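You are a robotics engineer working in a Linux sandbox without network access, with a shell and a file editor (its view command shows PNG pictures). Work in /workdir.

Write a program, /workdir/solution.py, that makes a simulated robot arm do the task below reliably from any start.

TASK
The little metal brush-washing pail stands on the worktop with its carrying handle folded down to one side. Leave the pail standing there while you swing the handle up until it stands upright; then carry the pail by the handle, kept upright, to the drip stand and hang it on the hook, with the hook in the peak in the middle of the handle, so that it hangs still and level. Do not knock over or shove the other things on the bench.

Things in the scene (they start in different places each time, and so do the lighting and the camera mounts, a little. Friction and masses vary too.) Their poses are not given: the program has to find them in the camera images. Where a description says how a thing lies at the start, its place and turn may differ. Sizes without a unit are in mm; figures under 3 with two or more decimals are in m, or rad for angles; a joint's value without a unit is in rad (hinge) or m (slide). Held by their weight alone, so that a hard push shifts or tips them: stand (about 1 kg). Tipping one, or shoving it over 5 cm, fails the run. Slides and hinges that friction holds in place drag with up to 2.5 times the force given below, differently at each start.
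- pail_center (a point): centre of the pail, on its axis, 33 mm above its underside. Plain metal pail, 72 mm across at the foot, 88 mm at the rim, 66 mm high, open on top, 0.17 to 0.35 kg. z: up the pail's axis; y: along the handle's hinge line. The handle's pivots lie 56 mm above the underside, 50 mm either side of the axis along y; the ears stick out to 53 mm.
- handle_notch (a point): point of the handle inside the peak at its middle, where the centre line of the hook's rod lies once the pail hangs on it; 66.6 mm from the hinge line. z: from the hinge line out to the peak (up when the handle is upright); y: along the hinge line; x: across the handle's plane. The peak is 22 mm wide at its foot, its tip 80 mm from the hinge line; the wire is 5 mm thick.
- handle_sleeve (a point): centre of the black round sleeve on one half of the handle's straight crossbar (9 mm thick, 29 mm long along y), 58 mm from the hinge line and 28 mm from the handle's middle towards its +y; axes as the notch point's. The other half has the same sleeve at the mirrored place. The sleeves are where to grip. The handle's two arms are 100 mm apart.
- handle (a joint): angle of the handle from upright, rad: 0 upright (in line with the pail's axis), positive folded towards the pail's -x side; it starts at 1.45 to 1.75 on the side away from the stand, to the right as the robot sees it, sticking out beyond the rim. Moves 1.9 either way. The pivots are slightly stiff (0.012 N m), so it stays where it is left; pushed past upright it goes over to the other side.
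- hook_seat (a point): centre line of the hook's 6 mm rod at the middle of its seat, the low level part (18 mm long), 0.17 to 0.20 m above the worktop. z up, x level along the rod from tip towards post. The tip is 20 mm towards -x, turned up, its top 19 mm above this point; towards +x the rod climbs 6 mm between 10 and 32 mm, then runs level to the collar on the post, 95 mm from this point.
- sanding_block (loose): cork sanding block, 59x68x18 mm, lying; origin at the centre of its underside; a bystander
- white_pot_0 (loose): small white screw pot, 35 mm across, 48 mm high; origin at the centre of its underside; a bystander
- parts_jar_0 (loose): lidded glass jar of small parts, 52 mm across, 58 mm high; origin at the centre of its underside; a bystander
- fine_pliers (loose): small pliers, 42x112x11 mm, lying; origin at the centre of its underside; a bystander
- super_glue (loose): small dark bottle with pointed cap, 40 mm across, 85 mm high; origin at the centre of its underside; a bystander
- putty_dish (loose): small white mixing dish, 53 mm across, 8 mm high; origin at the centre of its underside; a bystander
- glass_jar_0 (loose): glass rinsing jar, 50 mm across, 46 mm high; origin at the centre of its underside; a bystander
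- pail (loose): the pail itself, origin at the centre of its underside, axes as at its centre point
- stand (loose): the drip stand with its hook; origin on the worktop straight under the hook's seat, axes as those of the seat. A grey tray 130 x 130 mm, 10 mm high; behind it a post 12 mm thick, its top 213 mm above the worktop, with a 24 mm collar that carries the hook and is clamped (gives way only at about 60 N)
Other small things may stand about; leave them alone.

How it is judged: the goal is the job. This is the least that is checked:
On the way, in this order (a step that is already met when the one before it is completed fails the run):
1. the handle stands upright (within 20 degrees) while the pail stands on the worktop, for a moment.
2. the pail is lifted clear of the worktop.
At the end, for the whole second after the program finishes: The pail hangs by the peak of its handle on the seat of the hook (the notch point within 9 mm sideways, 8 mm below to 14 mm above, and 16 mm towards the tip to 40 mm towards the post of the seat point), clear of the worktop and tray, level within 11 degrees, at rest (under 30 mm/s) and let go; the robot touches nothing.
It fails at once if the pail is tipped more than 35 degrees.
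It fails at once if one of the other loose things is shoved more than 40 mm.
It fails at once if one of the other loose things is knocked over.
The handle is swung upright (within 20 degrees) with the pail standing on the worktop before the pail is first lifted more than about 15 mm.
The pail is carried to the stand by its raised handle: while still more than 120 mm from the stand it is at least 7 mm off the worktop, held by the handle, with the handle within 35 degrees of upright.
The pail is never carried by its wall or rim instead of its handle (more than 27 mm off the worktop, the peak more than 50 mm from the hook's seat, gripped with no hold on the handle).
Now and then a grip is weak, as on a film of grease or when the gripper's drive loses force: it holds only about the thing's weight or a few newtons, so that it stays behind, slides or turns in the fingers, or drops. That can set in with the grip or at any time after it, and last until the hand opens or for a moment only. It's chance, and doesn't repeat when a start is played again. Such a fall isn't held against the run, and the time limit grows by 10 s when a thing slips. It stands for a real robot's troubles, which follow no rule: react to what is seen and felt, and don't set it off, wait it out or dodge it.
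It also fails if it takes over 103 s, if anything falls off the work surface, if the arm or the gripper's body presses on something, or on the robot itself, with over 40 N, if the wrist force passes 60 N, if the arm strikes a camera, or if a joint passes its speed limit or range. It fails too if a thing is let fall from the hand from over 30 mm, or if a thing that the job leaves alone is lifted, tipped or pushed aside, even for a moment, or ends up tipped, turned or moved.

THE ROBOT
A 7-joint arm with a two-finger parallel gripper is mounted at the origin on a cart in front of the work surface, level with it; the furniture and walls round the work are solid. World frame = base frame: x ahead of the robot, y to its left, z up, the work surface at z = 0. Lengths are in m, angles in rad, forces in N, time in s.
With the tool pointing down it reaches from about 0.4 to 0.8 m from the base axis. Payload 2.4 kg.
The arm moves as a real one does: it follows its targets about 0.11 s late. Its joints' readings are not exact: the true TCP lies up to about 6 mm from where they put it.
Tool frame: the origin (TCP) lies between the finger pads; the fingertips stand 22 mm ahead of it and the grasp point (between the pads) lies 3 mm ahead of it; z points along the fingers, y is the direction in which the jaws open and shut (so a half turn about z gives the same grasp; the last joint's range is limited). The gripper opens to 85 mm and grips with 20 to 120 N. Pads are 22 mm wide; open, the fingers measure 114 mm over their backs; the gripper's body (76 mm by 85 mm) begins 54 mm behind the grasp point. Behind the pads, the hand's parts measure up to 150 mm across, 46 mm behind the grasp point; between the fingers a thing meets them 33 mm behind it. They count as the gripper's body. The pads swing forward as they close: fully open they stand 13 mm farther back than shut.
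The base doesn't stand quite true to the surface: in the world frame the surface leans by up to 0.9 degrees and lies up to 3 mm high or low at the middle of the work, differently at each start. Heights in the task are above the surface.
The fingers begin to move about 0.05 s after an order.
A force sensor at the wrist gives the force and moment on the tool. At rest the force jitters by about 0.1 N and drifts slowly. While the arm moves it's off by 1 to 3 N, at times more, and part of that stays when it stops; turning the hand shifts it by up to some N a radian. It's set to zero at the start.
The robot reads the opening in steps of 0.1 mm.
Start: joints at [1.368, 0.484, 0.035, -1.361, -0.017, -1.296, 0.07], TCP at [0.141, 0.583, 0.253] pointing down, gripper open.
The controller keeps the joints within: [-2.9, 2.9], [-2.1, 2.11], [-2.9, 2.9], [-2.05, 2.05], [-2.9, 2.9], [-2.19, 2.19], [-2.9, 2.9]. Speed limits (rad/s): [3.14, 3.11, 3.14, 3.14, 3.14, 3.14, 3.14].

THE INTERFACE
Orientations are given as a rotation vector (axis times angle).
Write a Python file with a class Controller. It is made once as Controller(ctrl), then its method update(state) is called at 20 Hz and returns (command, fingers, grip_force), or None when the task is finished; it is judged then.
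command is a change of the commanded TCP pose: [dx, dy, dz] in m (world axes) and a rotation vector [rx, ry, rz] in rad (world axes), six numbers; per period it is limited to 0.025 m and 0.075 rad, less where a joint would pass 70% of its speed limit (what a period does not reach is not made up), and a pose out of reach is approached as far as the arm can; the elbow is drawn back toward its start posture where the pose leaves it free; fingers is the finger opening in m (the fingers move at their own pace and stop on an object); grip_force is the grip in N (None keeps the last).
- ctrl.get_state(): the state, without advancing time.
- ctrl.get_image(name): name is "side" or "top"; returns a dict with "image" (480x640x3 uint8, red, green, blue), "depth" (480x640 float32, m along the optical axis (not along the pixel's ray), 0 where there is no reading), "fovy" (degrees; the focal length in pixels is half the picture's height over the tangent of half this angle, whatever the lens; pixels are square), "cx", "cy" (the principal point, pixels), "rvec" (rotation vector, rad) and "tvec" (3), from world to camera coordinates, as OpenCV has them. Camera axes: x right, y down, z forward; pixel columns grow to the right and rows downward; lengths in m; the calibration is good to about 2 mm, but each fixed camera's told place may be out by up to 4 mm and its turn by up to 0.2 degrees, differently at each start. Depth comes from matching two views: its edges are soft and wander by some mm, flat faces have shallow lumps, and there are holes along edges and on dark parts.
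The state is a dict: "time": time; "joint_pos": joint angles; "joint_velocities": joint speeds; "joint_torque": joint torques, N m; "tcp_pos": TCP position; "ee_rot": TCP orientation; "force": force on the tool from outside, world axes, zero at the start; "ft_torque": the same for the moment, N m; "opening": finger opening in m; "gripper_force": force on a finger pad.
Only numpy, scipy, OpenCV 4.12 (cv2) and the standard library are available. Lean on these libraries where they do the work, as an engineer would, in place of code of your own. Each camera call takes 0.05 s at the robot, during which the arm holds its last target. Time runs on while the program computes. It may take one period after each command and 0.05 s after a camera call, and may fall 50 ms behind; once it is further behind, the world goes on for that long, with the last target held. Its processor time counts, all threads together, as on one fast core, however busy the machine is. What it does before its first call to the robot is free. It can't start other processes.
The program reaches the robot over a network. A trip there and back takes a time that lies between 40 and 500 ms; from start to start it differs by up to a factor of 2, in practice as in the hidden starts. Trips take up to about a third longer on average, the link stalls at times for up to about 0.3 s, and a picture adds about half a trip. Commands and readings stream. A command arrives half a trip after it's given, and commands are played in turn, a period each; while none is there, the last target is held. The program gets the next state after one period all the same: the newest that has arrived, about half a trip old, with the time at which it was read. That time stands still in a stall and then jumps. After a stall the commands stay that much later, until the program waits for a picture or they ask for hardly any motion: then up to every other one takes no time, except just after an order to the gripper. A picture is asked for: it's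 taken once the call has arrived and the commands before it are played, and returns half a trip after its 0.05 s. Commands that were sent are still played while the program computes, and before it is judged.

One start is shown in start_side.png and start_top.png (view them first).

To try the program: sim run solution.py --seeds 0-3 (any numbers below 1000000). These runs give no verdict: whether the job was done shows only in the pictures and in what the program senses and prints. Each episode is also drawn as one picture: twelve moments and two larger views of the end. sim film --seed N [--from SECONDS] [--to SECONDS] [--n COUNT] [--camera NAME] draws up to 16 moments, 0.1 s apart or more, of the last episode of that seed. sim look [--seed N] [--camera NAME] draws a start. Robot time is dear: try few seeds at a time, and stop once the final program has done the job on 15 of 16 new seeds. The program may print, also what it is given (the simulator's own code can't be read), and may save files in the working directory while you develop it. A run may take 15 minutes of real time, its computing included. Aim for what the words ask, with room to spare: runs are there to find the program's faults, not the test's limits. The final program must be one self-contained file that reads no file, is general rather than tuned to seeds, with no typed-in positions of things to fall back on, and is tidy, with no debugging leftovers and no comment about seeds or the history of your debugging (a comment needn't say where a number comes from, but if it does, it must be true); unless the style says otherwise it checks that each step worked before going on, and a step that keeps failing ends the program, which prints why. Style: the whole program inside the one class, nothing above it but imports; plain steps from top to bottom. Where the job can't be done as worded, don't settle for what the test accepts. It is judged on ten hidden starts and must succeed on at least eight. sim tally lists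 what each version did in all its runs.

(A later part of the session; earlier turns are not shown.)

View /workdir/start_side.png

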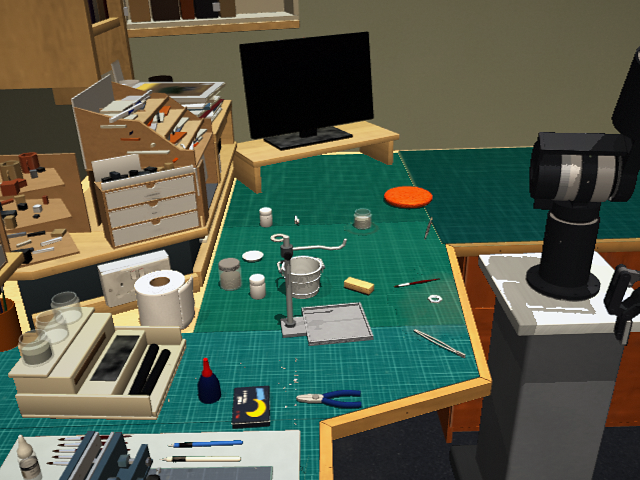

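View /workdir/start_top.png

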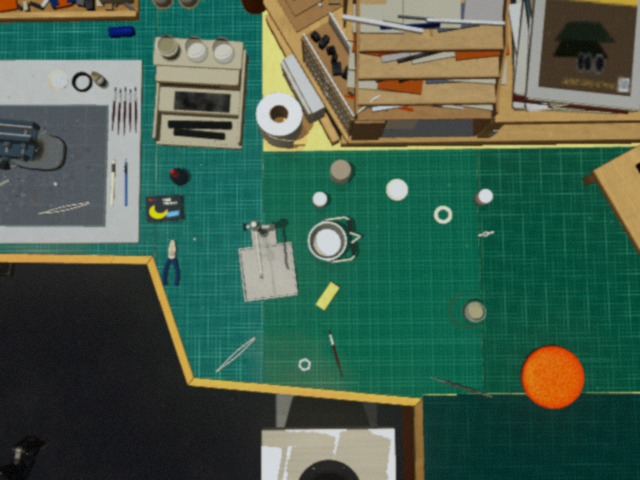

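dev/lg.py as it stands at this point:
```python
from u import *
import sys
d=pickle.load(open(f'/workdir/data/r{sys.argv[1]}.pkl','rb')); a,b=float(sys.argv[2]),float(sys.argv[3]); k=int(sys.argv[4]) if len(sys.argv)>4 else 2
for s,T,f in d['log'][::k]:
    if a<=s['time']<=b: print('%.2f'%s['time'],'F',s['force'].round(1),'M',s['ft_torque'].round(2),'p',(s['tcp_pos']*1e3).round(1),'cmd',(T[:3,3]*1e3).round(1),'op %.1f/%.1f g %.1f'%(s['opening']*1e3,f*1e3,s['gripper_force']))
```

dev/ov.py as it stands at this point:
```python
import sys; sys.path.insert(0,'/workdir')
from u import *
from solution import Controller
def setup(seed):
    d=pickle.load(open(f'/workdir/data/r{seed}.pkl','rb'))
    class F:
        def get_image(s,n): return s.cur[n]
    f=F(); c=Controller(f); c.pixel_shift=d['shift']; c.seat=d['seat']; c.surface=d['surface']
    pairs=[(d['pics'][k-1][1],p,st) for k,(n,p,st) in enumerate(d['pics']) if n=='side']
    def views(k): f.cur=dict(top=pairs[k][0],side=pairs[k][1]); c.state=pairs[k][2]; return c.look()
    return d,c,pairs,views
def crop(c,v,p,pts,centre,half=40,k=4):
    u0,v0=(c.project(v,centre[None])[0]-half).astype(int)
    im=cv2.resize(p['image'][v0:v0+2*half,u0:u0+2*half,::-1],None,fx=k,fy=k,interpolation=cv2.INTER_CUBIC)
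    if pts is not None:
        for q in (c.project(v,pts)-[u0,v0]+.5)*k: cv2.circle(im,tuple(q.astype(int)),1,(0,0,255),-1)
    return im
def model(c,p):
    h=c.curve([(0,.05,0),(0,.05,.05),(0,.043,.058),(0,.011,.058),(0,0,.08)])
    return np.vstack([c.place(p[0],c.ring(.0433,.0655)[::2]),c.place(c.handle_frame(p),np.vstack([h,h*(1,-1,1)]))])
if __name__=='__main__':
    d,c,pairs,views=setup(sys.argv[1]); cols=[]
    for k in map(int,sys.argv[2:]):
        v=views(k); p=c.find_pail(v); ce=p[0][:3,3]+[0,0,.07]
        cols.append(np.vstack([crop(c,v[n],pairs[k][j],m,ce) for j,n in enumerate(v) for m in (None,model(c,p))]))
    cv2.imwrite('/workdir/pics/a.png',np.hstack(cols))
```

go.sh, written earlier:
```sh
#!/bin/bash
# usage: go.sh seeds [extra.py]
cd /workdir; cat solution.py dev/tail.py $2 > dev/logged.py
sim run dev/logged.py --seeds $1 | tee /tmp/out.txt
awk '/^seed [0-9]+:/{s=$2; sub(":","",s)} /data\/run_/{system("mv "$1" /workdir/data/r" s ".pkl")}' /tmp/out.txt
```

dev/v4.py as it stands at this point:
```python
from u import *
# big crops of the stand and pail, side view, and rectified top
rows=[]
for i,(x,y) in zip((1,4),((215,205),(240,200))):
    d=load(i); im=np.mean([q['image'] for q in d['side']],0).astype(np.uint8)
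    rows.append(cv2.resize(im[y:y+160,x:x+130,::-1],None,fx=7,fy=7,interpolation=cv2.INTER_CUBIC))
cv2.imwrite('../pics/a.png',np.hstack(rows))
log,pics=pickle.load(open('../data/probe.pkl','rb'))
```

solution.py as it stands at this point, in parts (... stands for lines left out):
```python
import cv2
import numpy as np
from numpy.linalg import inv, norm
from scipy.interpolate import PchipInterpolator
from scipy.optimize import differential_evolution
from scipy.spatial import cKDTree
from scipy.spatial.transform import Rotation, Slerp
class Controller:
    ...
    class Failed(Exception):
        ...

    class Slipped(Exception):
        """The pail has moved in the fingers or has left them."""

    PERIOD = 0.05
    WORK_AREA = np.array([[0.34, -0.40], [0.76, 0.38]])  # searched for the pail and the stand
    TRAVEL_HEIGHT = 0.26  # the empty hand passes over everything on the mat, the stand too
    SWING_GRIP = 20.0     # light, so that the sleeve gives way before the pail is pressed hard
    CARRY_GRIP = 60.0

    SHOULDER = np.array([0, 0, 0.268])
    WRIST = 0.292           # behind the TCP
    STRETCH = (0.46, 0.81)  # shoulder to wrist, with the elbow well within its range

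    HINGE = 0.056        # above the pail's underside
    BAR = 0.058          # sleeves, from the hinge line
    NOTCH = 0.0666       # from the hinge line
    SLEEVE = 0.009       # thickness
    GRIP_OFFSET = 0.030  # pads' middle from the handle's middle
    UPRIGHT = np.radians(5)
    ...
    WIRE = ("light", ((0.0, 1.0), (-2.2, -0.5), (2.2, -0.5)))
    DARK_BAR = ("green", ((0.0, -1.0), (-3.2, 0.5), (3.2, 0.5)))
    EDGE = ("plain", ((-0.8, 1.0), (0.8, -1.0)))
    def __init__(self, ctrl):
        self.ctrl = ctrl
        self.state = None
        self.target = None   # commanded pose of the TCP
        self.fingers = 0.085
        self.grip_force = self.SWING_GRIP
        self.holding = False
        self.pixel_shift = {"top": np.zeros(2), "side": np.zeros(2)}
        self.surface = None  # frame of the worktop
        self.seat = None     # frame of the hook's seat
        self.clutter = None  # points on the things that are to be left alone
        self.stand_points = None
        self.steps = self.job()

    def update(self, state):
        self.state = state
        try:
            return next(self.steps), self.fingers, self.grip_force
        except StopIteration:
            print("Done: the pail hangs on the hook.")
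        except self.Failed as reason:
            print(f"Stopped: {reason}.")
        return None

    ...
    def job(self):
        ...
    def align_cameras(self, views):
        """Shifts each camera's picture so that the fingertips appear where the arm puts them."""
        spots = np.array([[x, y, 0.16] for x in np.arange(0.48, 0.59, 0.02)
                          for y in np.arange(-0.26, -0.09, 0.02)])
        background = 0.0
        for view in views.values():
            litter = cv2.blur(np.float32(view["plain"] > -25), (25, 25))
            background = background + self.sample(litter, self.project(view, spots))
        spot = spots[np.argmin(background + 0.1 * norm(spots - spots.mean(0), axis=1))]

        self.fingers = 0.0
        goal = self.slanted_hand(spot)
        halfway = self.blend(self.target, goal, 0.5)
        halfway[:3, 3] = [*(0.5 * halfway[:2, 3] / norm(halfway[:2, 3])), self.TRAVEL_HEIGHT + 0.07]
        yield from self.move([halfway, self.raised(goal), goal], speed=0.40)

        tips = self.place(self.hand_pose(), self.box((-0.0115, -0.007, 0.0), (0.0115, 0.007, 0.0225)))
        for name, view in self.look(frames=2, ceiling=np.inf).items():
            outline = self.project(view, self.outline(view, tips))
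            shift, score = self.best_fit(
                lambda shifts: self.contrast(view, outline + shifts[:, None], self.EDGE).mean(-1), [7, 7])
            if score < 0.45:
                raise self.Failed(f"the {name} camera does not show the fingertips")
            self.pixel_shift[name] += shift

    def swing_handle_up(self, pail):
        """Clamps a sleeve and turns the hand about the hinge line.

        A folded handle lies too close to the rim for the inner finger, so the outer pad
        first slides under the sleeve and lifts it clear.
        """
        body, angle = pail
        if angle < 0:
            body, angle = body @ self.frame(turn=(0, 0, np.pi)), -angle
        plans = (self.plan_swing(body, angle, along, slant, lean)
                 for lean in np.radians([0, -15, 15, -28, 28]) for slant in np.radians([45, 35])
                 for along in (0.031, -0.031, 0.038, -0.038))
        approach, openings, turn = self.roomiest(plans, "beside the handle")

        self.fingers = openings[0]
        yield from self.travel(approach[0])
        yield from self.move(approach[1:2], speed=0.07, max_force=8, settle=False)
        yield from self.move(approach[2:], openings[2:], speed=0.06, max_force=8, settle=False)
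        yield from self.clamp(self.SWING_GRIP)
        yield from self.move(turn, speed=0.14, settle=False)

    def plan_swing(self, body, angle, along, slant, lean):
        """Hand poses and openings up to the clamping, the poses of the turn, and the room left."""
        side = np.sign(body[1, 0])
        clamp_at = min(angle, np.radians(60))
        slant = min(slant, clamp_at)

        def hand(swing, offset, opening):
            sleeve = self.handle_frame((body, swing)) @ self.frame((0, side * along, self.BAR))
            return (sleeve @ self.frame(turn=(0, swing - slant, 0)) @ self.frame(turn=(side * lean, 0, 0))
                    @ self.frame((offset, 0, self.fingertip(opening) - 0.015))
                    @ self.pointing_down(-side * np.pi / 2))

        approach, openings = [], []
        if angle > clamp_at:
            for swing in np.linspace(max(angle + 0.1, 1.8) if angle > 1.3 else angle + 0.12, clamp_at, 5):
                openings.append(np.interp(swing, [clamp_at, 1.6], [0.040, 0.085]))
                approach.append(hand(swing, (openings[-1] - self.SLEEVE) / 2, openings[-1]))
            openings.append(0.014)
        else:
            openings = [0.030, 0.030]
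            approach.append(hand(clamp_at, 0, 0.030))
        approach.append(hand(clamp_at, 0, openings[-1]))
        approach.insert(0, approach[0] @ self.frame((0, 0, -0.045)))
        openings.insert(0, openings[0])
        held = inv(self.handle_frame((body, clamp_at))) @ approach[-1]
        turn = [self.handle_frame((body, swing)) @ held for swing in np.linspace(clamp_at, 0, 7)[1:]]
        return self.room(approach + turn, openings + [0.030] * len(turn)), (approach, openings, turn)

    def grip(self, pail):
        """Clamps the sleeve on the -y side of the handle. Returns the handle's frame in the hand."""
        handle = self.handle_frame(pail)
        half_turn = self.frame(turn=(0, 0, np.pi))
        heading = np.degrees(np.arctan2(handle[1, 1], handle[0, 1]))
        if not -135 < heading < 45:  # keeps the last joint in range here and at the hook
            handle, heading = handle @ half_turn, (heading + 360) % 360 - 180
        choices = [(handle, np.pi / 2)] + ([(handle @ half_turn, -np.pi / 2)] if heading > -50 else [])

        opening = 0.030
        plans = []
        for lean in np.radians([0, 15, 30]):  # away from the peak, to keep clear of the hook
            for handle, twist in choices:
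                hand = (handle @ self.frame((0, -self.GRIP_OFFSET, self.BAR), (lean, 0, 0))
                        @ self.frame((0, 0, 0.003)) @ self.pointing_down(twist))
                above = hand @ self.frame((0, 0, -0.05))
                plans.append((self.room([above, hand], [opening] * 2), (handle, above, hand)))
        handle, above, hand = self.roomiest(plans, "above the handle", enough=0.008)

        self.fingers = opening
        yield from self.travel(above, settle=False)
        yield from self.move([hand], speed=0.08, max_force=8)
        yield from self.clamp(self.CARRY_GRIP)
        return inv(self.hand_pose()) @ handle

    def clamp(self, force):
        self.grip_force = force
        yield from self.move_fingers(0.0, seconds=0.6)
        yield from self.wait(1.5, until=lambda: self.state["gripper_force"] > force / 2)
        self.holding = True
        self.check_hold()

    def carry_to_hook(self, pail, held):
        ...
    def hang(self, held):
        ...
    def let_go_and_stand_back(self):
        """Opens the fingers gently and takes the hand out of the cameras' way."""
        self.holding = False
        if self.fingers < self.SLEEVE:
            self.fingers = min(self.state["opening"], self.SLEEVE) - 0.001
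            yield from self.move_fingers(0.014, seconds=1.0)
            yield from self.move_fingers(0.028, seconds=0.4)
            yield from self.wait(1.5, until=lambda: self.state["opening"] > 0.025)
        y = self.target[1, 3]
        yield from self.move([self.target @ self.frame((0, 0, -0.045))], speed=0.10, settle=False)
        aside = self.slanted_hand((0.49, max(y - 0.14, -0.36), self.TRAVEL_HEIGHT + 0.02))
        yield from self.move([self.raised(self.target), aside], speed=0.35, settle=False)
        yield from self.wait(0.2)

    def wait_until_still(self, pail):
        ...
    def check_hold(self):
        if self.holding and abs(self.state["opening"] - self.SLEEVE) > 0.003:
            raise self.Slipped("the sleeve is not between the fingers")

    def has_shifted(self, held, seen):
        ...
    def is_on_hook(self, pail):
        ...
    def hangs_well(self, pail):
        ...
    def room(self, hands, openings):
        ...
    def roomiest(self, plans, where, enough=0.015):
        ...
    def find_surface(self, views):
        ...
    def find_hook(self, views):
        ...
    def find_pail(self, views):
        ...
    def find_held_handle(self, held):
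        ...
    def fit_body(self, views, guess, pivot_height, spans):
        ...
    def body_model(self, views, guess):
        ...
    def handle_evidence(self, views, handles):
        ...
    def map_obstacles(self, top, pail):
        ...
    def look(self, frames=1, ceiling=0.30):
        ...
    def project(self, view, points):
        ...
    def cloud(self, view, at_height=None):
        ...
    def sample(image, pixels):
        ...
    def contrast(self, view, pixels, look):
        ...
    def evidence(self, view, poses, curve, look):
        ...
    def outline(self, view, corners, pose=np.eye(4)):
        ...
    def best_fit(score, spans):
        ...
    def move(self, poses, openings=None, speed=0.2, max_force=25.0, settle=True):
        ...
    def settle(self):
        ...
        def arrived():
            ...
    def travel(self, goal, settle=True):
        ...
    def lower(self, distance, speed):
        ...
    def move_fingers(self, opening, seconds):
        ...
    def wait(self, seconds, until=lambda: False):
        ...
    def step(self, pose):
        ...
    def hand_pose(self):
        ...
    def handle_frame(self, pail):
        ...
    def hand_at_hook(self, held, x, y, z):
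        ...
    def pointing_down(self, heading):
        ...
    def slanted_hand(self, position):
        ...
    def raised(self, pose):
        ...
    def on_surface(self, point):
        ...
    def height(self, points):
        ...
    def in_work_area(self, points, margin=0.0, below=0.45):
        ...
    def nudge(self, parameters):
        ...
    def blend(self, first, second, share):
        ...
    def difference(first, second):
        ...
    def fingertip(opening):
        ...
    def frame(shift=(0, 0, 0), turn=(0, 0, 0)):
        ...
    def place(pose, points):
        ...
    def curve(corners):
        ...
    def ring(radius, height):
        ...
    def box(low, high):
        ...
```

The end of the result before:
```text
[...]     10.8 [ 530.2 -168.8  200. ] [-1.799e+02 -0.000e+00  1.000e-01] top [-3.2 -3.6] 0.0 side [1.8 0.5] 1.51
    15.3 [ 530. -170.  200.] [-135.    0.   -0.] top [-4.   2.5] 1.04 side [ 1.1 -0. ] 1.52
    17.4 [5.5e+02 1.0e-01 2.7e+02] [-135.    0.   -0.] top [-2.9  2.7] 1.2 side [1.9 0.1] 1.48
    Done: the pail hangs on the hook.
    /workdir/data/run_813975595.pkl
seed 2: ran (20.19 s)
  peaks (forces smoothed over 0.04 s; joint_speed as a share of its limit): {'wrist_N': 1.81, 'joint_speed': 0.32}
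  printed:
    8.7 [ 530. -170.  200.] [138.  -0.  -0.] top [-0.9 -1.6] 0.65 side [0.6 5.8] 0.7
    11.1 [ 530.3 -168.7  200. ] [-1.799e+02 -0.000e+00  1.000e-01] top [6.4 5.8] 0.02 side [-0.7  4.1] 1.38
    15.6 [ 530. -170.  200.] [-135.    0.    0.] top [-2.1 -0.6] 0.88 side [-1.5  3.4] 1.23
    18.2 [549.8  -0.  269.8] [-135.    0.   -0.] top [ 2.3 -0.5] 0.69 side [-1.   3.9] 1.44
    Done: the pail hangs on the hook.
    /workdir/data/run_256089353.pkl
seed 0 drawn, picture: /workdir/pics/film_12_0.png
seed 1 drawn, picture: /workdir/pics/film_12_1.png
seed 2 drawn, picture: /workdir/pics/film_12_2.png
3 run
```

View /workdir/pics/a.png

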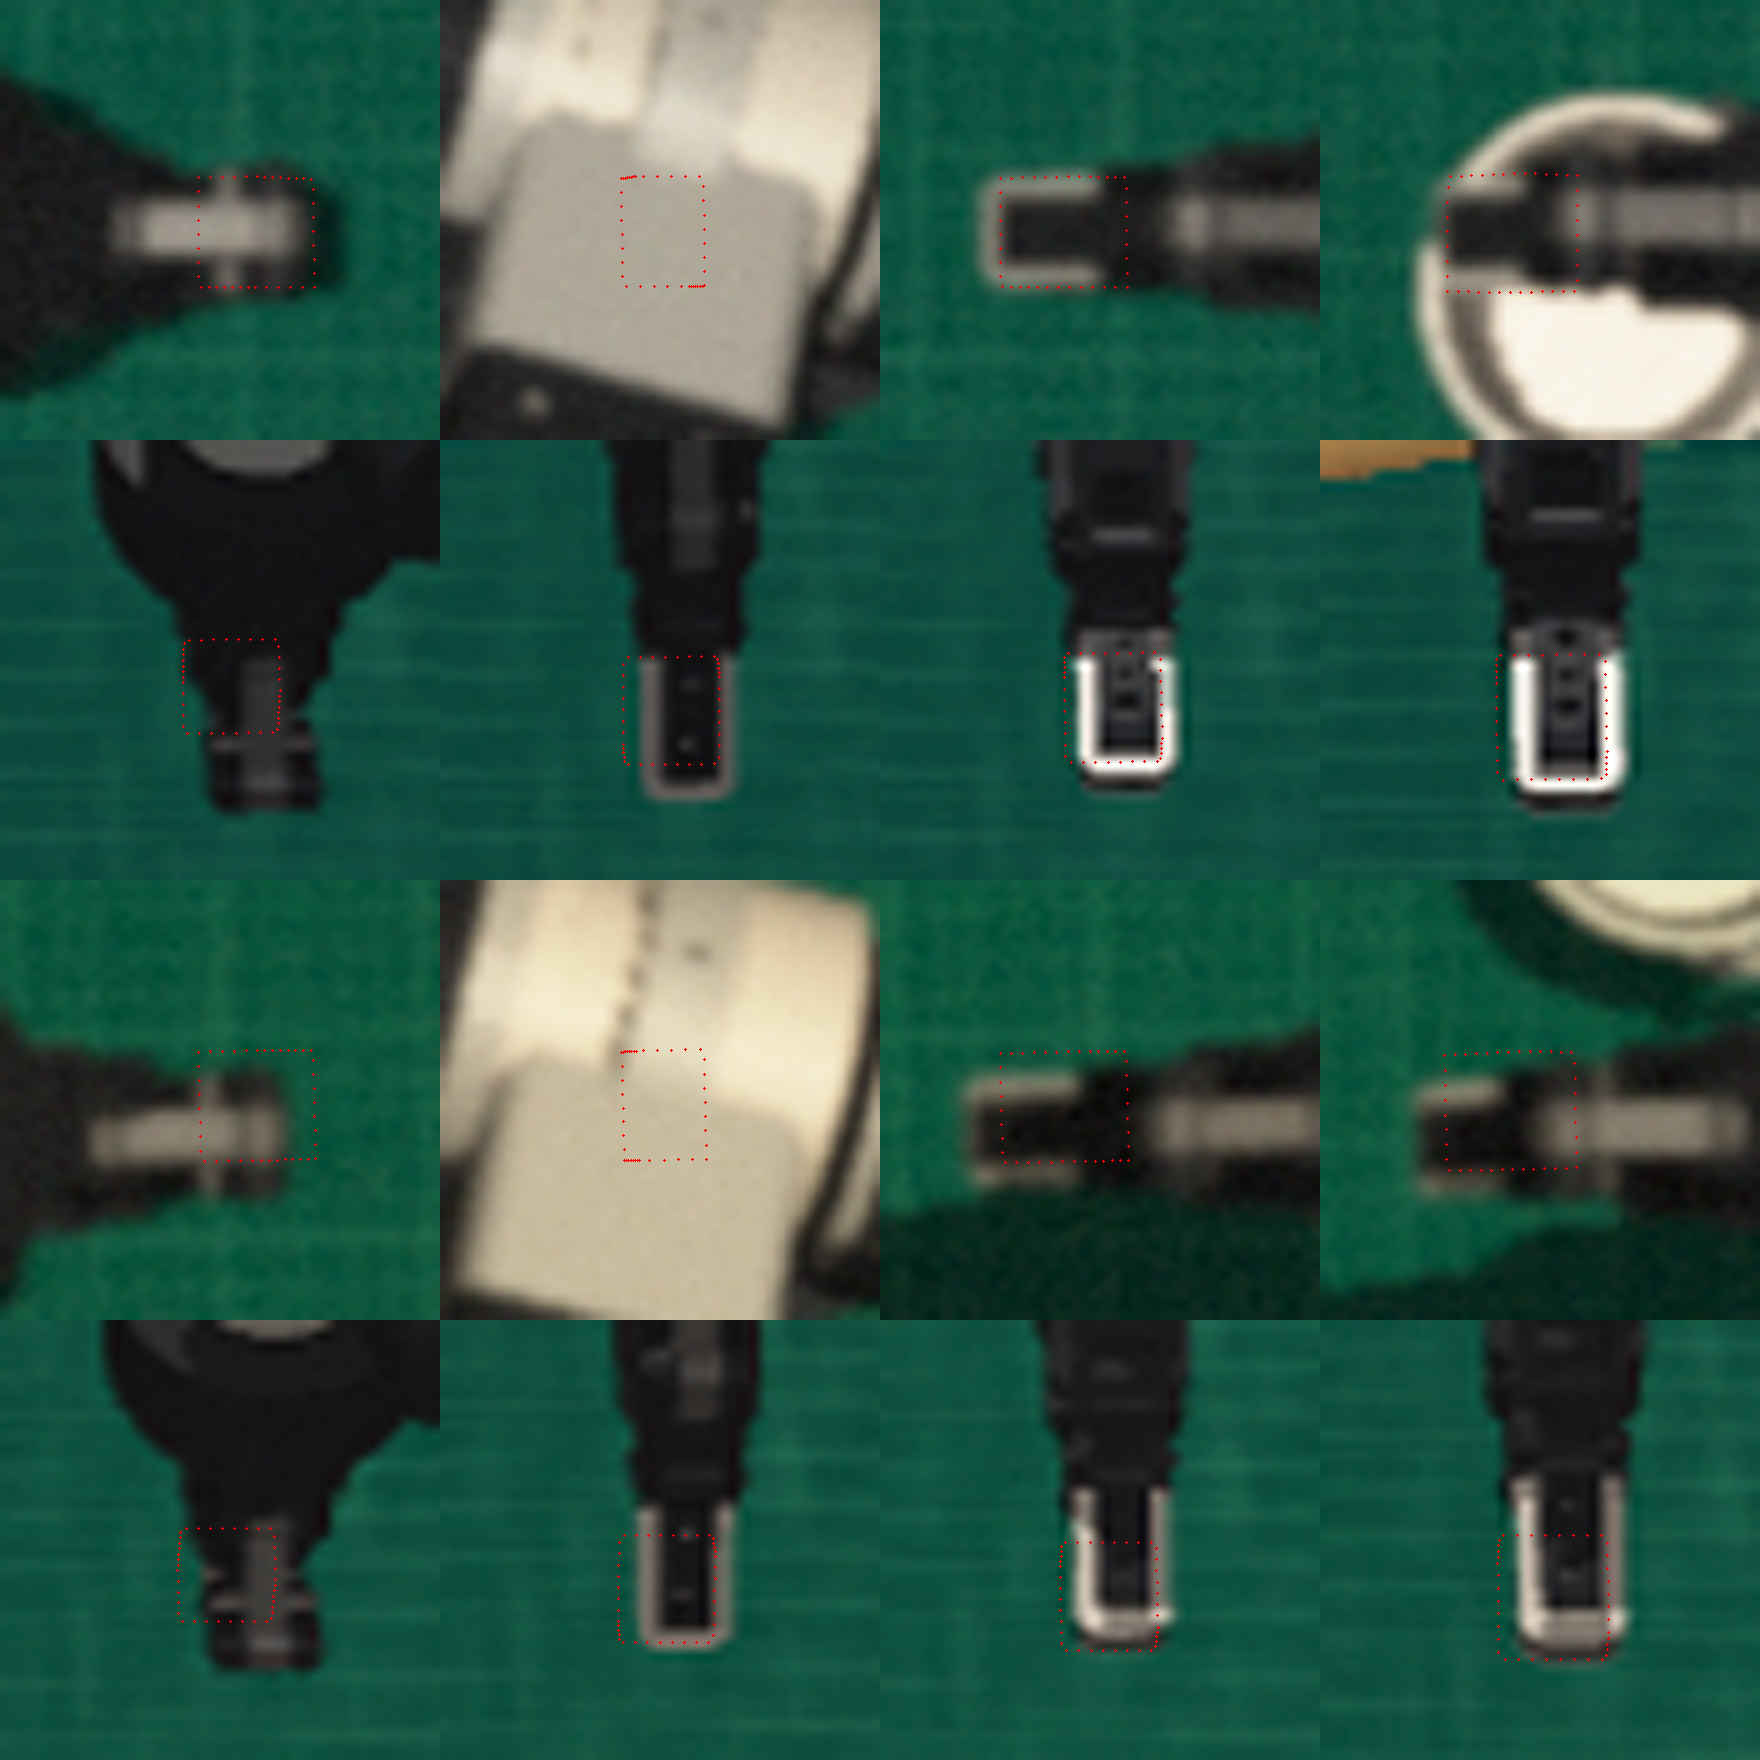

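```bash
cd /workdir; python3 - <<'E'
s=open('solution.py').read()
s=s.replace("self.box((-0.0115, -0.007, 0.0), (0.0115, 0.007, 0.0225))","self.box((-0.0115, -0.010, 0.0), (0.0115, 0.004, 0.0225))")
open('solution.py','w').write(s)
E
cat > dev/study.py <<'E'

L=Controller
class Controller(L):
    n=0
    def clamp(s,f):
        yield from super().clamp(f); s.say('clamped',s.show(s.hand_pose())); s.look()
    def let_go_and_stand_back(s):
        yield from s.wait(.5); s.look(); s.say('turned',s.show(s.hand_pose()))
        yield from super().let_go_and_stand_back()
    def swing_handle_up(s,p):
        s.n+=1
        if s.n>3: raise s.Failed('enough')
        yield from super().swing_handle_up(p)
    def grip(s,p):
        raise s.Failed('enough'); yield
E
dev/go.sh 0 dev/study.py; cd dev; python3 lg.py 0 13 22 2; cat > v6.py <<'E'
from ov import *
d,c,pairs,views=setup(sys.argv[1]); r=[]
for k in map(int,sys.argv[2:]):
    v=views(k); T=c.hand_pose()
    if k==int(sys.argv[2]): ce=T[:3,3]
    r.append(np.vstack([crop(c,v[n],pairs[k][j],None,ce,45,5) for j,n in enumerate(v)]))
cv2.imwrite('../pics/a.png',np.hstack(r))
E
python3 v6.py 0 2 3 4 5
```

View /workdir/pics/a.png

```text
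seed 0: ran (37.38 s, 0.31 s of it while the program computed)
  peaks (forces smoothed over 0.04 s; joint_speed as a share of its limit): {'wrist_N': 9.29, 'joint_speed': 0.52}
  printed:
    9.3 shift {'top': array([-1.3,  0.2]), 'side': array([1.3, 3.4])} [1.22, 1.46]
    9.3 seat [664.6 143.2 202.1] [ 0.5 -0.1  9.2] [1.29, 1.38]
    9.3 pail [542.5 -20.7   4.6] [ 0.3 -0.4 60.2] handle 91.8 [2.09, 1.86]
    9.3 swing_handle_up
    15.4 clamped [541.9 -85.3  93.6] [-134.6    0.3  -29.8]
    19.2 turned [571.2 -36.  127.5] [165.4   0.  -29.7]
    19.2 let_go_and_stand_back
    23.8 pail [553.3  -4.2   4.4] [ 0.3 -0.4 60.9] handle 23.4 [1.98, 1.75]
    23.8 swing_handle_up
    28.7 clamped [513.6 -12.5 119.1] [-156.2    0.3  -29.1]
    30.9 turned [526.5  10.  125.3] [-179.5    0.3  -29.1]
    30.9 let_go_and_stand_back
    35.4 pail [554.2  -4.5   4.4] [ 0.3 -0.5 61.3] handle 4.4 [2.0, 1.53]
    Stopped: enough.
    /workdir/data/run_198974895.pkl
seed 0 drawn, picture: /workdir/pics/film_13_0.png
1 run
13.01 F [ 0.7 -2.1  0.3] M [-0.43  0.22 -0.04] p [544.4 -82.5  95.8] cmd [550.8 -69.4  81.8] op 85.0/85.0 g 0.0
13.12 F [-0.2 -0.3  0.5] M [-0.42  0.22 -0.01] p [546.7 -77.6  90.5] cmd [553.1 -65.3  77.2] op 85.0/85.0 g 0.0
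13.20 F [ 0.2 -0.7  0.8] M [-0.43  0.22 -0.01] p [548.6 -73.6  86.2] cmd [555.1 -61.9  73.3] op 85.0/85.0 g 0.0
13.32 F [ 0.8 -1.5 -0.1] M [-0.43  0.22 -0.02] p [551.5 -68.2  80.4] cmd [556.4 -59.6  70.7] op 85.0/85.0 g 0.0
13.42 F [ 0.8 -0.1  0.3] M [-0.43  0.23 -0.03] p [553.6 -64.2  76. ] cmd [556.9 -58.7  69.7] op 85.0/85.0 g 0.0
13.49 F [-0.4 -0.4 -0.2] M [-0.41  0.23 -0.01] p [555.  -61.7  73.2] cmd [556.9 -58.7  70.7] op 85.0/85.0 g 0.0
13.61 F [ 0.5 -0.5 -0.2] M [-0.43  0.22 -0.04] p [556.4 -59.1  70.4] cmd [556.8 -58.9  73.2] op 85.0/85.0 g 0.0
13.71 F [ 0.4 -1.   0.3] M [-0.43  0.23 -0.03] p [556.7 -58.6  69.8] cmd [556.5 -59.4  76.9] op 85.0/85.0 g 0.0
13.82 F [ 0.3 -1.4 -0.3] M [-0.45  0.24 -0.02] p [556.9 -58.7  70.4] cmd [556.  -60.3  81.2] op 85.0/84.1 g 0.0
13.92 F [-0.3 -1.2 -0.3] M [-0.43  0.22 -0.02] p [557.  -58.5  73.5] cmd [554.4 -63.1  85.3] op 85.0/77.8 g 0.0
14.02 F [-0.1 -1.  -0. ] M [-0.5   0.25 -0.05] p [556.6 -58.4  77.8] cmd [552.2 -67.1  89.6] op 84.2/71.0 g 0.2
14.09 F [-0.  -1.  -0.3] M [-0.6   0.23 -0.06] p [556.  -58.8  81.2] cmd [550.4 -70.3  94.5] op 80.6/61.4 g 0.4
14.21 F [ 1.1 -1.2 -0.2] M [-0.52  0.23 -0.04] p [553.7 -62.   86. ] cmd [549.  -72.9 100.2] op 72.2/50.2 g 0.2
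14.30 F [ 0.4 -0.5 -0.5] M [-0.55  0.28 -0.  ] p [551.5 -66.   89.9] cmd [547.8 -74.9 103.8] op 65.0/37.9 g 0.3
14.40 F [ 0.8 -2.1 -1. ] M [-0.52  0.26 -0.03] p [549.9 -70.   94.9] cmd [546.2 -77.7 102.9] op 55.3/29.4 g 0.3
14.51 F [ 0.5 -0.6  1. ] M [-0.51  0.24 -0.03] p [548.7 -73.1 101.1] cmd [544.5 -80.7 100.3] op 41.3/22.3 g 0.2
14.62 F [ 0.5 -1.1 -0.1] M [-0.48  0.23 -0.04] p [547.7 -75.7 104. ] cmd [543.1 -83.1  96.8] op 30.4/17.2 g 0.2
14.72 F [ 0.4 -1.3  0. ] M [-0.43  0.24 -0.  ] p [546.2 -78.6 103.3] cmd [542.2 -84.6  94.3] op 22.9/14.4 g 0.1
14.80 F [ 0.4 -0.8  0.7] M [-0.42  0.22 -0.03] p [544.9 -81.1 101. ] cmd [542.1 -84.8  93.9] op 18.2/14.0 g 0.0
14.92 F [ 0.3 -1.5 -0.6] M [-0.44  0.23 -0.03] p [543.2 -83.7  96.8] cmd [542.1 -84.8  93.9] op 14.5/11.5 g 0.0
15.00 F [-0.  -1.  -0.1] M [-0.38  0.21 -0.  ] p [542.6 -84.8  94.8] cmd [542.1 -84.8  93.9] op 14.0/8.9 g 0.1
15.12 F [ 0.5 -0.4  0.4] M [-0.37  0.2  -0.  ] p [542.5 -85.2  94.2] cmd [542.1 -84.8  93.9] op 11.6/6.4 g 0.1
15.19 F [ 0.8 -0.1  0.4] M [-0.39  0.19 -0.01] p [542.3 -85.2  93.9] cmd [542.1 -84.8  93.9] op 9.7/3.8 g 0.1
15.31 F [ 0.3 -0.3  0.3] M [-0.39  0.12 -0.03] p [542.  -85.2  93.7] cmd [542.1 -84.8  93.9] op 7.9/1.3 g 20.0
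15.41 F [ 0.8 -0.5  0.7] M [-0.38  0.12 -0.01] p [541.9 -85.3  93.6] cmd [542.1 -84.7  94. ] op 7.9/0.0 g 20.0
15.92 F [ 0.2 -1.3  0.2] M [-0.52  0.15 -0.02] p [542.  -85.   93.6] cmd [542.3 -84.5  94.4] op 7.9/0.0 g 20.1
16.02 F [ 0.7 -0.9 -0.3] M [-0.51  0.14 -0.02] p [542.  -85.   93.6] cmd [542.5 -84.1  95.2] op 7.9/0.0 g 20.0
16.12 F [ 0.6 -1.2 -0.6] M [-0.58  0.18 -0.01] p [542.1 -85.   93.8] cmd [542.9 -83.5  96.3] op 7.9/0.0 g 20.1
16.22 F [ 0.5 -1.5 -0.2] M [-0.55  0.15 -0.06] p [542.3 -84.2  94.4] cmd [543.4 -82.6  97.7] op 7.9/0.0 g 20.1
16.32 F [ 1.  -1.1 -0.1] M [-0.48  0.04 -0.12] p [542.1 -83.6  95.2] cmd [544.  -81.6  99.4] op 7.9/0.0 g 20.0
16.40 F [-0.3 -1.8  0.5] M [-0.46  0.04 -0.09] p [542.1 -82.9  96.1] cmd [544.7 -80.3 101.3] op 7.9/0.0 g 20.0
16.52 F [ 0.2 -0.6  1. ] M [-0.47  0.06 -0.08] p [543.  -81.9  98.1] cmd [545.6 -78.8 103.3] op 7.9/0.0 g 20.1
16.62 F [ 0.3 -1.5 -0. ] M [-0.47  0.09 -0.05] p [543.8 -80.7  99.9] cmd [546.5 -77.2 105.4] op 7.9/0.0 g 20.1
16.70 F [ 0.1 -0.6  0.3] M [-0.3  -0.04 -0.06] p [543.9 -80.3 100.2] cmd [547.6 -75.3 107.5] op 7.9/0.0 g 20.1
16.82 F [ 1.  -0.7  1.9] M [-0.25 -0.06 -0.05] p [544.9 -78.9 102.5] cmd [548.9 -73.2 109.7] op 7.9/0.0 g 20.1
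16.91 F [ 1.1 -1.6  1.6] M [-0.25 -0.07 -0.06] p [545.8 -77.4 104.6] cmd [550.2 -70.9 111.8] op 7.9/0.0 g 20.2
17.02 F [-0.2 -1.7  3.6] M [-0.19 -0.07 -0.05] p [547.1 -75.4 107.3] cmd [551.6 -68.5 113.9] op 7.9/0.0 g 20.2
17.11 F [ 0.1 -1.3  4.9] M [-0.15 -0.1  -0.04] p [548.2 -73.7 109.3] cmd [553.1 -65.9 115.8] op 7.9/0.0 g 20.2
17.23 F [ 0.5 -2.2  3. ] M [-0.11 -0.1  -0.05] p [549.8 -71.1 111.9] cmd [554.6 -63.2 117.5] op 7.9/0.0 g 20.3
17.32 F [-0.6 -1.5  2.7] M [-0.15  0.02  0.01] p [551.1 -69.  113.6] cmd [556.2 -60.4 119.1] op 7.9/0.0 g 20.2
17.41 F [-0.5 -1.4  2. ] M [-0.08  0.    0.02] p [552.7 -66.6 115.6] cmd [557.8 -57.6 120.6] op 7.9/0.0 g 20.2
17.52 F [0.1 0.4 1.2] M [-0.02  0.02  0.04] p [554.6 -63.5 118.6] cmd [559.4 -54.9 121.7] op 7.9/0.0 g 20.2
17.62 F [-0.  -0.3  3.8] M [-0.06  0.04  0.02] p [556.3 -60.8 120.6] cmd [561.  -52.1 122.7] op 7.9/0.0 g 20.3
17.73 F [-2.  -1.7  5.5] M [-0.01  0.07  0.04] p [558.2 -57.9 122.4] cmd [562.5 -49.4 123.5] op 7.9/0.0 g 20.5
17.82 F [ 0.2 -1.8  4.7] M [-0.07  0.06  0.01] p [559.7 -55.  123.4] cmd [564.  -46.9 124.2] op 7.9/0.0 g 20.4
17.92 F [-0.3 -0.8  6.2] M [-0.08  0.06  0.03] p [561.3 -52.6 124.5] cmd [565.3 -44.5 124.5] op 7.9/0.0 g 20.6
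18.02 F [-1.9 -1.2  4.2] M [-0.12  0.05 -0.  ] p [562.7 -49.8 125.3] cmd [566.5 -42.4 124.7] op 7.9/0.0 g 20.5
18.12 F [-0.8 -1.7  7.1] M [-0.19  0.12  0.01] p [564.3 -47.4 126.2] cmd [567.6 -40.5 124.9] op 7.9/0.0 g 20.7
18.21 F [-1.5 -2.4  5.2] M [-0.19  0.1   0.01] p [565.6 -45.1 126.5] cmd [568.6 -38.8 125. ] op 7.9/0.0 g 20.6
18.32 F [-0.4 -1.4  5. ] M [-0.17  0.09  0.01] p [567.  -42.8 126.8] cmd [569.3 -37.5 125.1] op 7.9/0.0 g 20.6
18.38 F [-0.1 -1.5  7.8] M [-0.24  0.09 -0.  ] p [567.6 -41.6 126.9] cmd [569.9 -36.5 125.1] op 7.9/0.0 g 20.7
18.52 F [-1.  -1.8  5.3] M [-0.2  0.1 -0. ] p [569.1 -39.2 127.2] cmd [570.3 -35.9 125.1] op 7.9/0.0 g 20.7
18.62 F [-1.2 -1.4  7.3] M [-0.34  0.18 -0.01] p [570.  -37.8 127.3] cmd [570.4 -35.7 125.1] op 7.9/0.0 g 20.9
18.70 F [-0.4 -2.3  8.7] M [-0.4   0.22  0.01] p [570.5 -37.1 127.5] cmd [570.4 -35.7 125.1] op 7.9/0.0 g 21.0
18.82 F [-0.9 -1.5  8.2] M [-0.4   0.22 -0.01] p [570.9 -36.1 127.4] cmd [570.4 -35.7 125.1] op 7.9/0.0 g 21.0
18.91 F [-0.3 -1.6  7. ] M [-0.25  0.15 -0.02] p [571.1 -36.1 127.4] cmd [570.4 -35.7 125.1] op 7.9/0.0 g 20.9
19.02 F [-0.2 -1.   4.9] M [ 0.02  0.04 -0.01] p [571.1 -36.3 127.5] cmd [570.4 -35.7 125.1] op 7.9/0.0 g 20.7
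19.12 F [-0.6 -1.5  6.1] M [-0.17  0.12 -0.01] p [571.1 -36.1 127.5] cmd [570.4 -35.7 125.1] op 7.9/0.0 g 20.8
19.63 F [-0.7 -1.7  8.6] M [-0.33  0.26 -0.01] p [571.3 -36.2 127.4] cmd [570.4 -35.7 125.1] op 7.9/7.3 g 21.0
19.76 F [-0.9 -1.8  8.3] M [-0.34  0.27 -0.02] p [571.3 -36.2 127.4] cmd [570.4 -35.7 125.1] op 7.9/8.1 g 21.0
19.86 F [-1.  -2.1  9.2] M [-0.39  0.31  0.  ] p [571.4 -36.2 127.4] cmd [570.4 -35.7 125.1] op 7.9/8.8 g 21.0
19.96 F [-0.9 -1.8  6.3] M [-0.24  0.2   0.  ] p [571.4 -36.2 127.3] cmd [570.4 -35.7 125.1] op 8.3/9.5 g 13.0
20.04 F [-0.6 -1.1  2.3] M [-0.    0.07  0.  ] p [571.5 -35.8 127. ] cmd [570.4 -35.7 125.1] op 8.7/10.3 g 2.9
20.15 F [ 0.7 -1.9  0.9] M [-0.02 -0.09  0.01] p [571.1 -35.1 126.3] cmd [570.4 -35.7 125.1] op 9.5/11.0 g 0.3
20.26 F [ 0.6 -0.7  0.2] M [ 0.11 -0.1  -0.01] p [570.7 -34.9 125.8] cmd [570.4 -35.7 125.1] op 10.5/11.8 g 0.0
20.34 F [ 0.7 -1.   0.1] M [ 0.12 -0.1  -0.01] p [570.6 -35.2 125.6] cmd [570.4 -35.7 125.1] op 11.0/12.5 g 0.0
20.45 F [ 0.4 -0.7  0.1] M [ 0.1  -0.11 -0.01] p [570.5 -35.5 125.3] cmd [570.4 -35.7 125.1] op 11.7/13.3 g 0.0
20.56 F [ 0.6 -0.8  0. ] M [ 0.09 -0.11  0.01] p [570.4 -35.7 125.1] cmd [570.4 -35.7 125.1] op 12.5/14.0 g 0.0
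20.66 F [ 0.5 -0.8 -0.2] M [ 0.11 -0.11  0.01] p [570.4 -35.7 125. ] cmd [570.4 -35.7 125.1] op 13.2/16.0 g 0.0
20.76 F [ 0.8 -0.8 -0.2] M [ 0.1 -0.1 -0. ] p [570.4 -35.7 124.8] cmd [570.4 -35.7 125.1] op 14.0/20.0 g 0.0
20.84 F [ 0.7 -0.9  0. ] M [ 0.11 -0.1  -0.  ] p [570.3 -35.7 124.7] cmd [570.4 -35.7 125.1] op 15.5/24.0 g 0.0
20.93 F [ 0.5 -1.  -0.2] M [ 0.1  -0.11 -0.01] p [570.4 -35.7 124.8] cmd [570.4 -35.7 125.1] op 19.2/28.0 g 0.0
21.06 F [ 0.5 -1.   0.1] M [ 0.1  -0.11 -0.  ] p [570.4 -35.7 125. ] cmd [570.4 -35.7 125.1] op 23.8/28.0 g 0.0
21.14 F [ 0.4 -0.7  0.3] M [ 0.1  -0.11  0.  ] p [570.5 -35.7 125.1] cmd [570.8 -35.1 127.9] op 27.5/28.0 g 0.0
21.26 F [ 0.6 -0.9  0. ] M [ 0.13 -0.1  -0.01] p [570.5 -35.7 125.1] cmd [571.7 -33.5 135. ] op 27.9/28.0 g 0.0
21.35 F [ 0.7 -0.9 -0. ] M [ 0.1  -0.11  0.01] p [570.4 -35.6 125.5] cmd [573.  -31.4 144.4] op 27.9/28.0 g 0.0
21.45 F [ 0.2 -1.2 -0.5] M [ 0.14 -0.07 -0.01] p [569.5 -35.  128.7] cmd [574.3 -29.2 154.3] op 27.9/28.0 g 0.0
21.56 F [-0.6 -0.3 -0.8] M [ 0.1 -0.1 -0. ] p [571.3 -33.7 137.7] cmd [575.4 -27.3 162.8] op 27.9/28.0 g 0.0
21.66 F [ 0.   0.1 -0.5] M [ 0.1  -0.11  0.  ] p [573.3 -31.7 148.1] cmd [576.1 -26.1 168. ] op 27.9/28.0 g 0.0
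21.75 F [0.4 0.6 0.1] M [ 0.13 -0.11 -0.  ] p [574.8 -29.4 157.1] cmd [576.2 -26.  169.9] op 27.9/28.0 g 0.0
21.86 F [ 1.2 -1.   1.1] M [ 0.1  -0.11  0.01] p [576.1 -27.1 165.3] cmd [576.2 -26.  179.1] op 27.9/28.0 g 0.0
21.96 F [ 1.  -0.   0.2] M [ 0.13 -0.11  0.  ] p [576.5 -26.1 168.8] cmd [576.2 -26.  197.3] op 27.9/28.0 g 0.0
```

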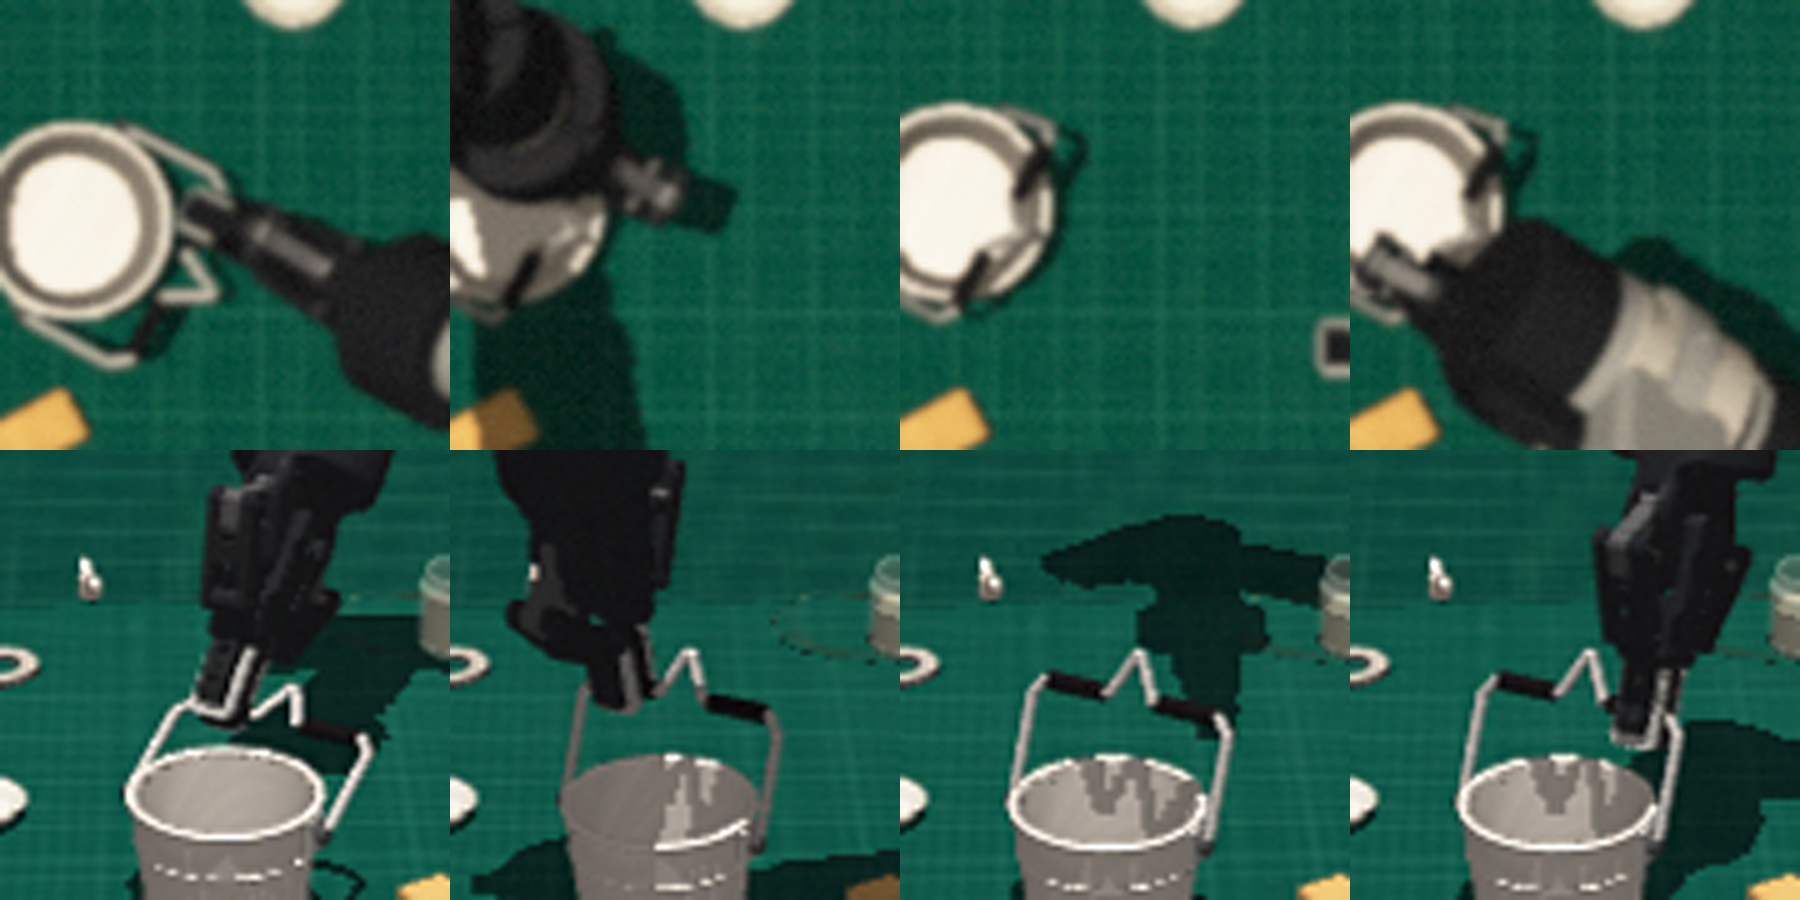

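```bash
cd /workdir; python3 - <<'E'
s=open('solution.py').read()
a=s.index('    def swing_handle_up'); b=s.index('    def grip(self')
s=s[:a]+'''    def swing_handle_up(self, pail):
        """Clamps a sleeve and turns the hand about the hinge line.

        A folded handle lies too close to the rim for the inner finger, so the outer pad
        first slides under the sleeve and lifts it clear.
        """
        plans = (self.plan_swing(pail, along, slant, lean)
                 for lean in np.radians([0, -15, 15, -28, 28]) for slant in np.radians([55, 45, 35])
                 for along in (0.030, -0.030, 0.037, -0.037))
        path, openings = self.roomiest(plans, "beside the handle")

        self.fingers = openings[0]
        yield from self.travel(path[0])
        yield from self.move(path[1:2], speed=0.07, max_force=8, settle=False)
        if len(path) > 2:
            yield from self.move(path[2:-2], speed=0.05, max_force=8, settle=False)
            yield from self.move(path[-2:], openings[-2:], speed=0.06, max_force=8, settle=False)
        yield from self.clamp()
        if len(path) > 2:  # the pad may have drawn the pail along a little
            pail = self.find_pail(self.look())
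        yield from self.move(self.turn_upright(pail, self.target), speed=0.14, settle=False)

    def plan_swing(self, pail, along, slant, lean):
        """The room that a swing leaves, and its hand poses and openings up to the clamping."""
        body, angle = pail
        if angle < 0:
            body, angle = body @ self.frame(turn=(0, 0, np.pi)), -angle
        side = np.sign(body[1, 0])
        clamp_at = min(angle, np.radians(62))
        slant = min(slant, clamp_at)

        def hand(swing, opening, off_centre=0.0, depth=0.016):
            """The hand with the sleeve off_centre towards the outer pad, depth from the fingertips."""
            sleeve = self.handle_frame((body, swing)) @ self.frame((0, side * along, self.BAR))
            return (sleeve @ self.frame(turn=(0, swing - slant, 0)) @ self.frame(turn=(side * lean, 0, 0))
                    @ self.frame((off_centre, 0, self.fingertip(opening) - depth))
                    @ self.pointing_down(-side * np.pi / 2)), opening

        stages = []
        if angle > clamp_at:
            start = max(angle + 0.1, 1.8) if angle > 1.3 else angle + 0.12
            on_pad = (self.OPEN - self.SLEEVE) / 2
            for swing, depth in zip(np.linspace(start, clamp_at, 5), np.linspace(0.017, 0.013, 5)):
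                stages.append(hand(swing, self.OPEN, on_pad, depth))
            stages.append(hand(clamp_at, self.OPEN, on_pad - 0.007, 0.013))
        stages.append(hand(clamp_at, 0.026))
        stages.insert(0, (stages[0][0] @ self.frame((0, 0, -0.045)), stages[0][1]))
        path, openings = map(list, zip(*stages))
        turn = self.turn_upright((body, clamp_at), path[-1])
        return self.room(path + turn, openings + [0.028] * len(turn)), (path, openings)

    def turn_upright(self, pail, hand):
        """The poses through which a hand that holds the handle sets it upright."""
        held = inv(self.handle_frame(pail)) @ hand
        return [self.handle_frame((pail[0], angle)) @ held for angle in np.linspace(pail[1], 0, 7)[1:]]

'''+s[b:]
s=s.replace("    SWING_GRIP = 20.0     # light, so that the sleeve gives way before the pail is pressed hard\n    CARRY_GRIP = 60.0\n","    OPEN = 0.085\n    GRIP_FORCE = 70.0\n")
s=s.replace("self.fingers, self.grip_force","self.fingers, self.GRIP_FORCE").replace("        self.grip_force = self.SWING_GRIP\n","").replace("self.clamp(self.CARRY_GRIP)","self.clamp()").replace("def clamp(self, force):\n        self.grip_force = force\n","def clamp(self):\n").replace("> force / 2","> self.GRIP_FORCE / 2").replace("self.fingers = 0.085","self.fingers = self.OPEN")
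s=s.replace('abs(self.state["opening"] - self.SLEEVE) > 0.003','not 0.005 < self.state["opening"] < 0.012')
s=s.replace("yield from self.move_fingers(0.014, seconds=1.0)\n            yield from self.move_fingers(0.028, seconds=0.4)","yield from self.move_fingers(0.012, seconds=0.7)\n            yield from self.move_fingers(0.028, seconds=0.3)")
open('solution.py','w').write(s)
E
cd dev; python3 - <<'E'
from ov import *
d,c,pairs,views=setup(0)
for k in (0,2,4,5):
    p=c.find_pail(views(k)); print(k,p[0][:3,3].round(4),np.degrees(p[1]))
E
./go.sh 0-1
```

```text
0 [ 0.5425 -0.0207  0.0047] 92.009913602386
2 [ 0.545  -0.0135  0.0045] 66.31766874679842
4 [ 0.5533 -0.0042  0.0044] 23.407798735386276
5 [ 0.5535 -0.0038  0.0043] 23.419628862543014
seed 0: ran (52.13 s, 1.72 s of it while the program computed)
  peaks (forces smoothed over 0.04 s; joint_speed as a share of its limit): {'wrist_N': 3.69, 'joint_speed': 0.59}
  printed:
    9.3 shift {'top': array([-1.3,  0.2]), 'side': array([1.3, 3.4])} [1.22, 1.46]
    9.3 seat [664.6 143.2 202.1] [ 0.5 -0.1  9.2] [1.29, 1.38]
    9.3 pail [542.5 -20.7   4.6] [ 0.3 -0.4 60.2] handle 91.8 [2.09, 1.86]
    9.3 swing_handle_up
    16.5 pail [542.6 -19.7   4.3] [ 0.3 -0.4 60.7] handle 61.2 [2.07, 2.05]
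    19.9 let_go_and_stand_back
    23.6 pail [540.6 -21.9   4.4] [ 0.3 -0.5 61.2] handle -1.3 [2.04, 1.54]
    23.6 grip
    29.5 carry_to_hook
    34.9 held [ 2.1  2.8 -1.8] [-0.1  1.4 -0. ] [1.37]
    39.0 hang
    40.1 lower
    44.5 touch 17.3 [-0.2 -0.   1. ]
    44.5 let_go_and_stand_back
    48.5 pail [664.2 143.8  77.9] [ 0.5  1.2 10.2] handle 1.3 [0.1, 0.13, 1.74, 0.55] notch [ 0.9 -0.5 -1.7] [0. 0. 1.]
    49.8 pail [664.2 143.7  77.8] [ 0.5  1.2 10.6] handle 1.2 [0.06, 0.09, 1.74, 0.55] notch [ 0.9 -0.5 -1.7] [-0.   0.1  1.4]
    Done: the pail hangs on the hook.
    /workdir/data/run_388516930.pkl
seed 1: ran (53.98 s, 1.18 s of it while the program computed)
  peaks (forces smoothed over 0.04 s; joint_speed as a share of its limit): {'wrist_N': 4.76, 'joint_speed': 0.67}
  printed:
    9.5 shift {'top': array([-2.7,  2.2]), 'side': array([1.3, 0.4])} [1.02, 1.55]
    9.5 seat [596.2 229.6 172.9] [-0.1  0.7 -3.8] [1.38, 1.36]
    9.5 pail [639.5 -44.5   2.1] [ 0.7 -0.1 99.3] handle 91.6 [1.79, 1.76]
    9.5 swing_handle_up
    16.8 pail [639.2 -44.1   2.1] [ 0.7 -0.1 99.2] handle 59.3 [1.77, 1.96]
    20.4 let_go_and_stand_back
    24.0 pail [635.7 -48.4   2.3] [ 0.7 -0.  98.8] handle 2.8 [1.88, 1.45]
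    24.0 grip
    28.5 carry_to_hook
    36.4 held [ 0.7  3.3 -1.3] [ 0.7 -2.8 -0. ] [1.68]
    40.2 hang
    41.6 lower
    46.3 touch 18.8 [-0.5  2.5  4.5]
    46.3 let_go_and_stand_back
    50.6 pail [593.4 228.9  47.8] [ 0.1  2.1 -4.9] handle 2.0 [0.05, 0.08, 1.7, 0.63] notch [-0.6 -1.2 -2.5] [ 0.3 -0.7 -1.1]
    51.7 pail [593.4 228.6  47.7] [ 0.   2.1 -4.7] handle 2.0 [0.15, 0.24, 1.7, 0.63] notch [-0.6 -1.2 -2.6] [ 0.2 -0.7 -0.9]
    Done: the pail hangs on the hook.
    /workdir/data/run_735376726.pkl
seed 0 drawn, picture: /workdir/pics/film_15_0.png
seed 1 drawn, picture: /workdir/pics/film_15_1.png
2 run
```

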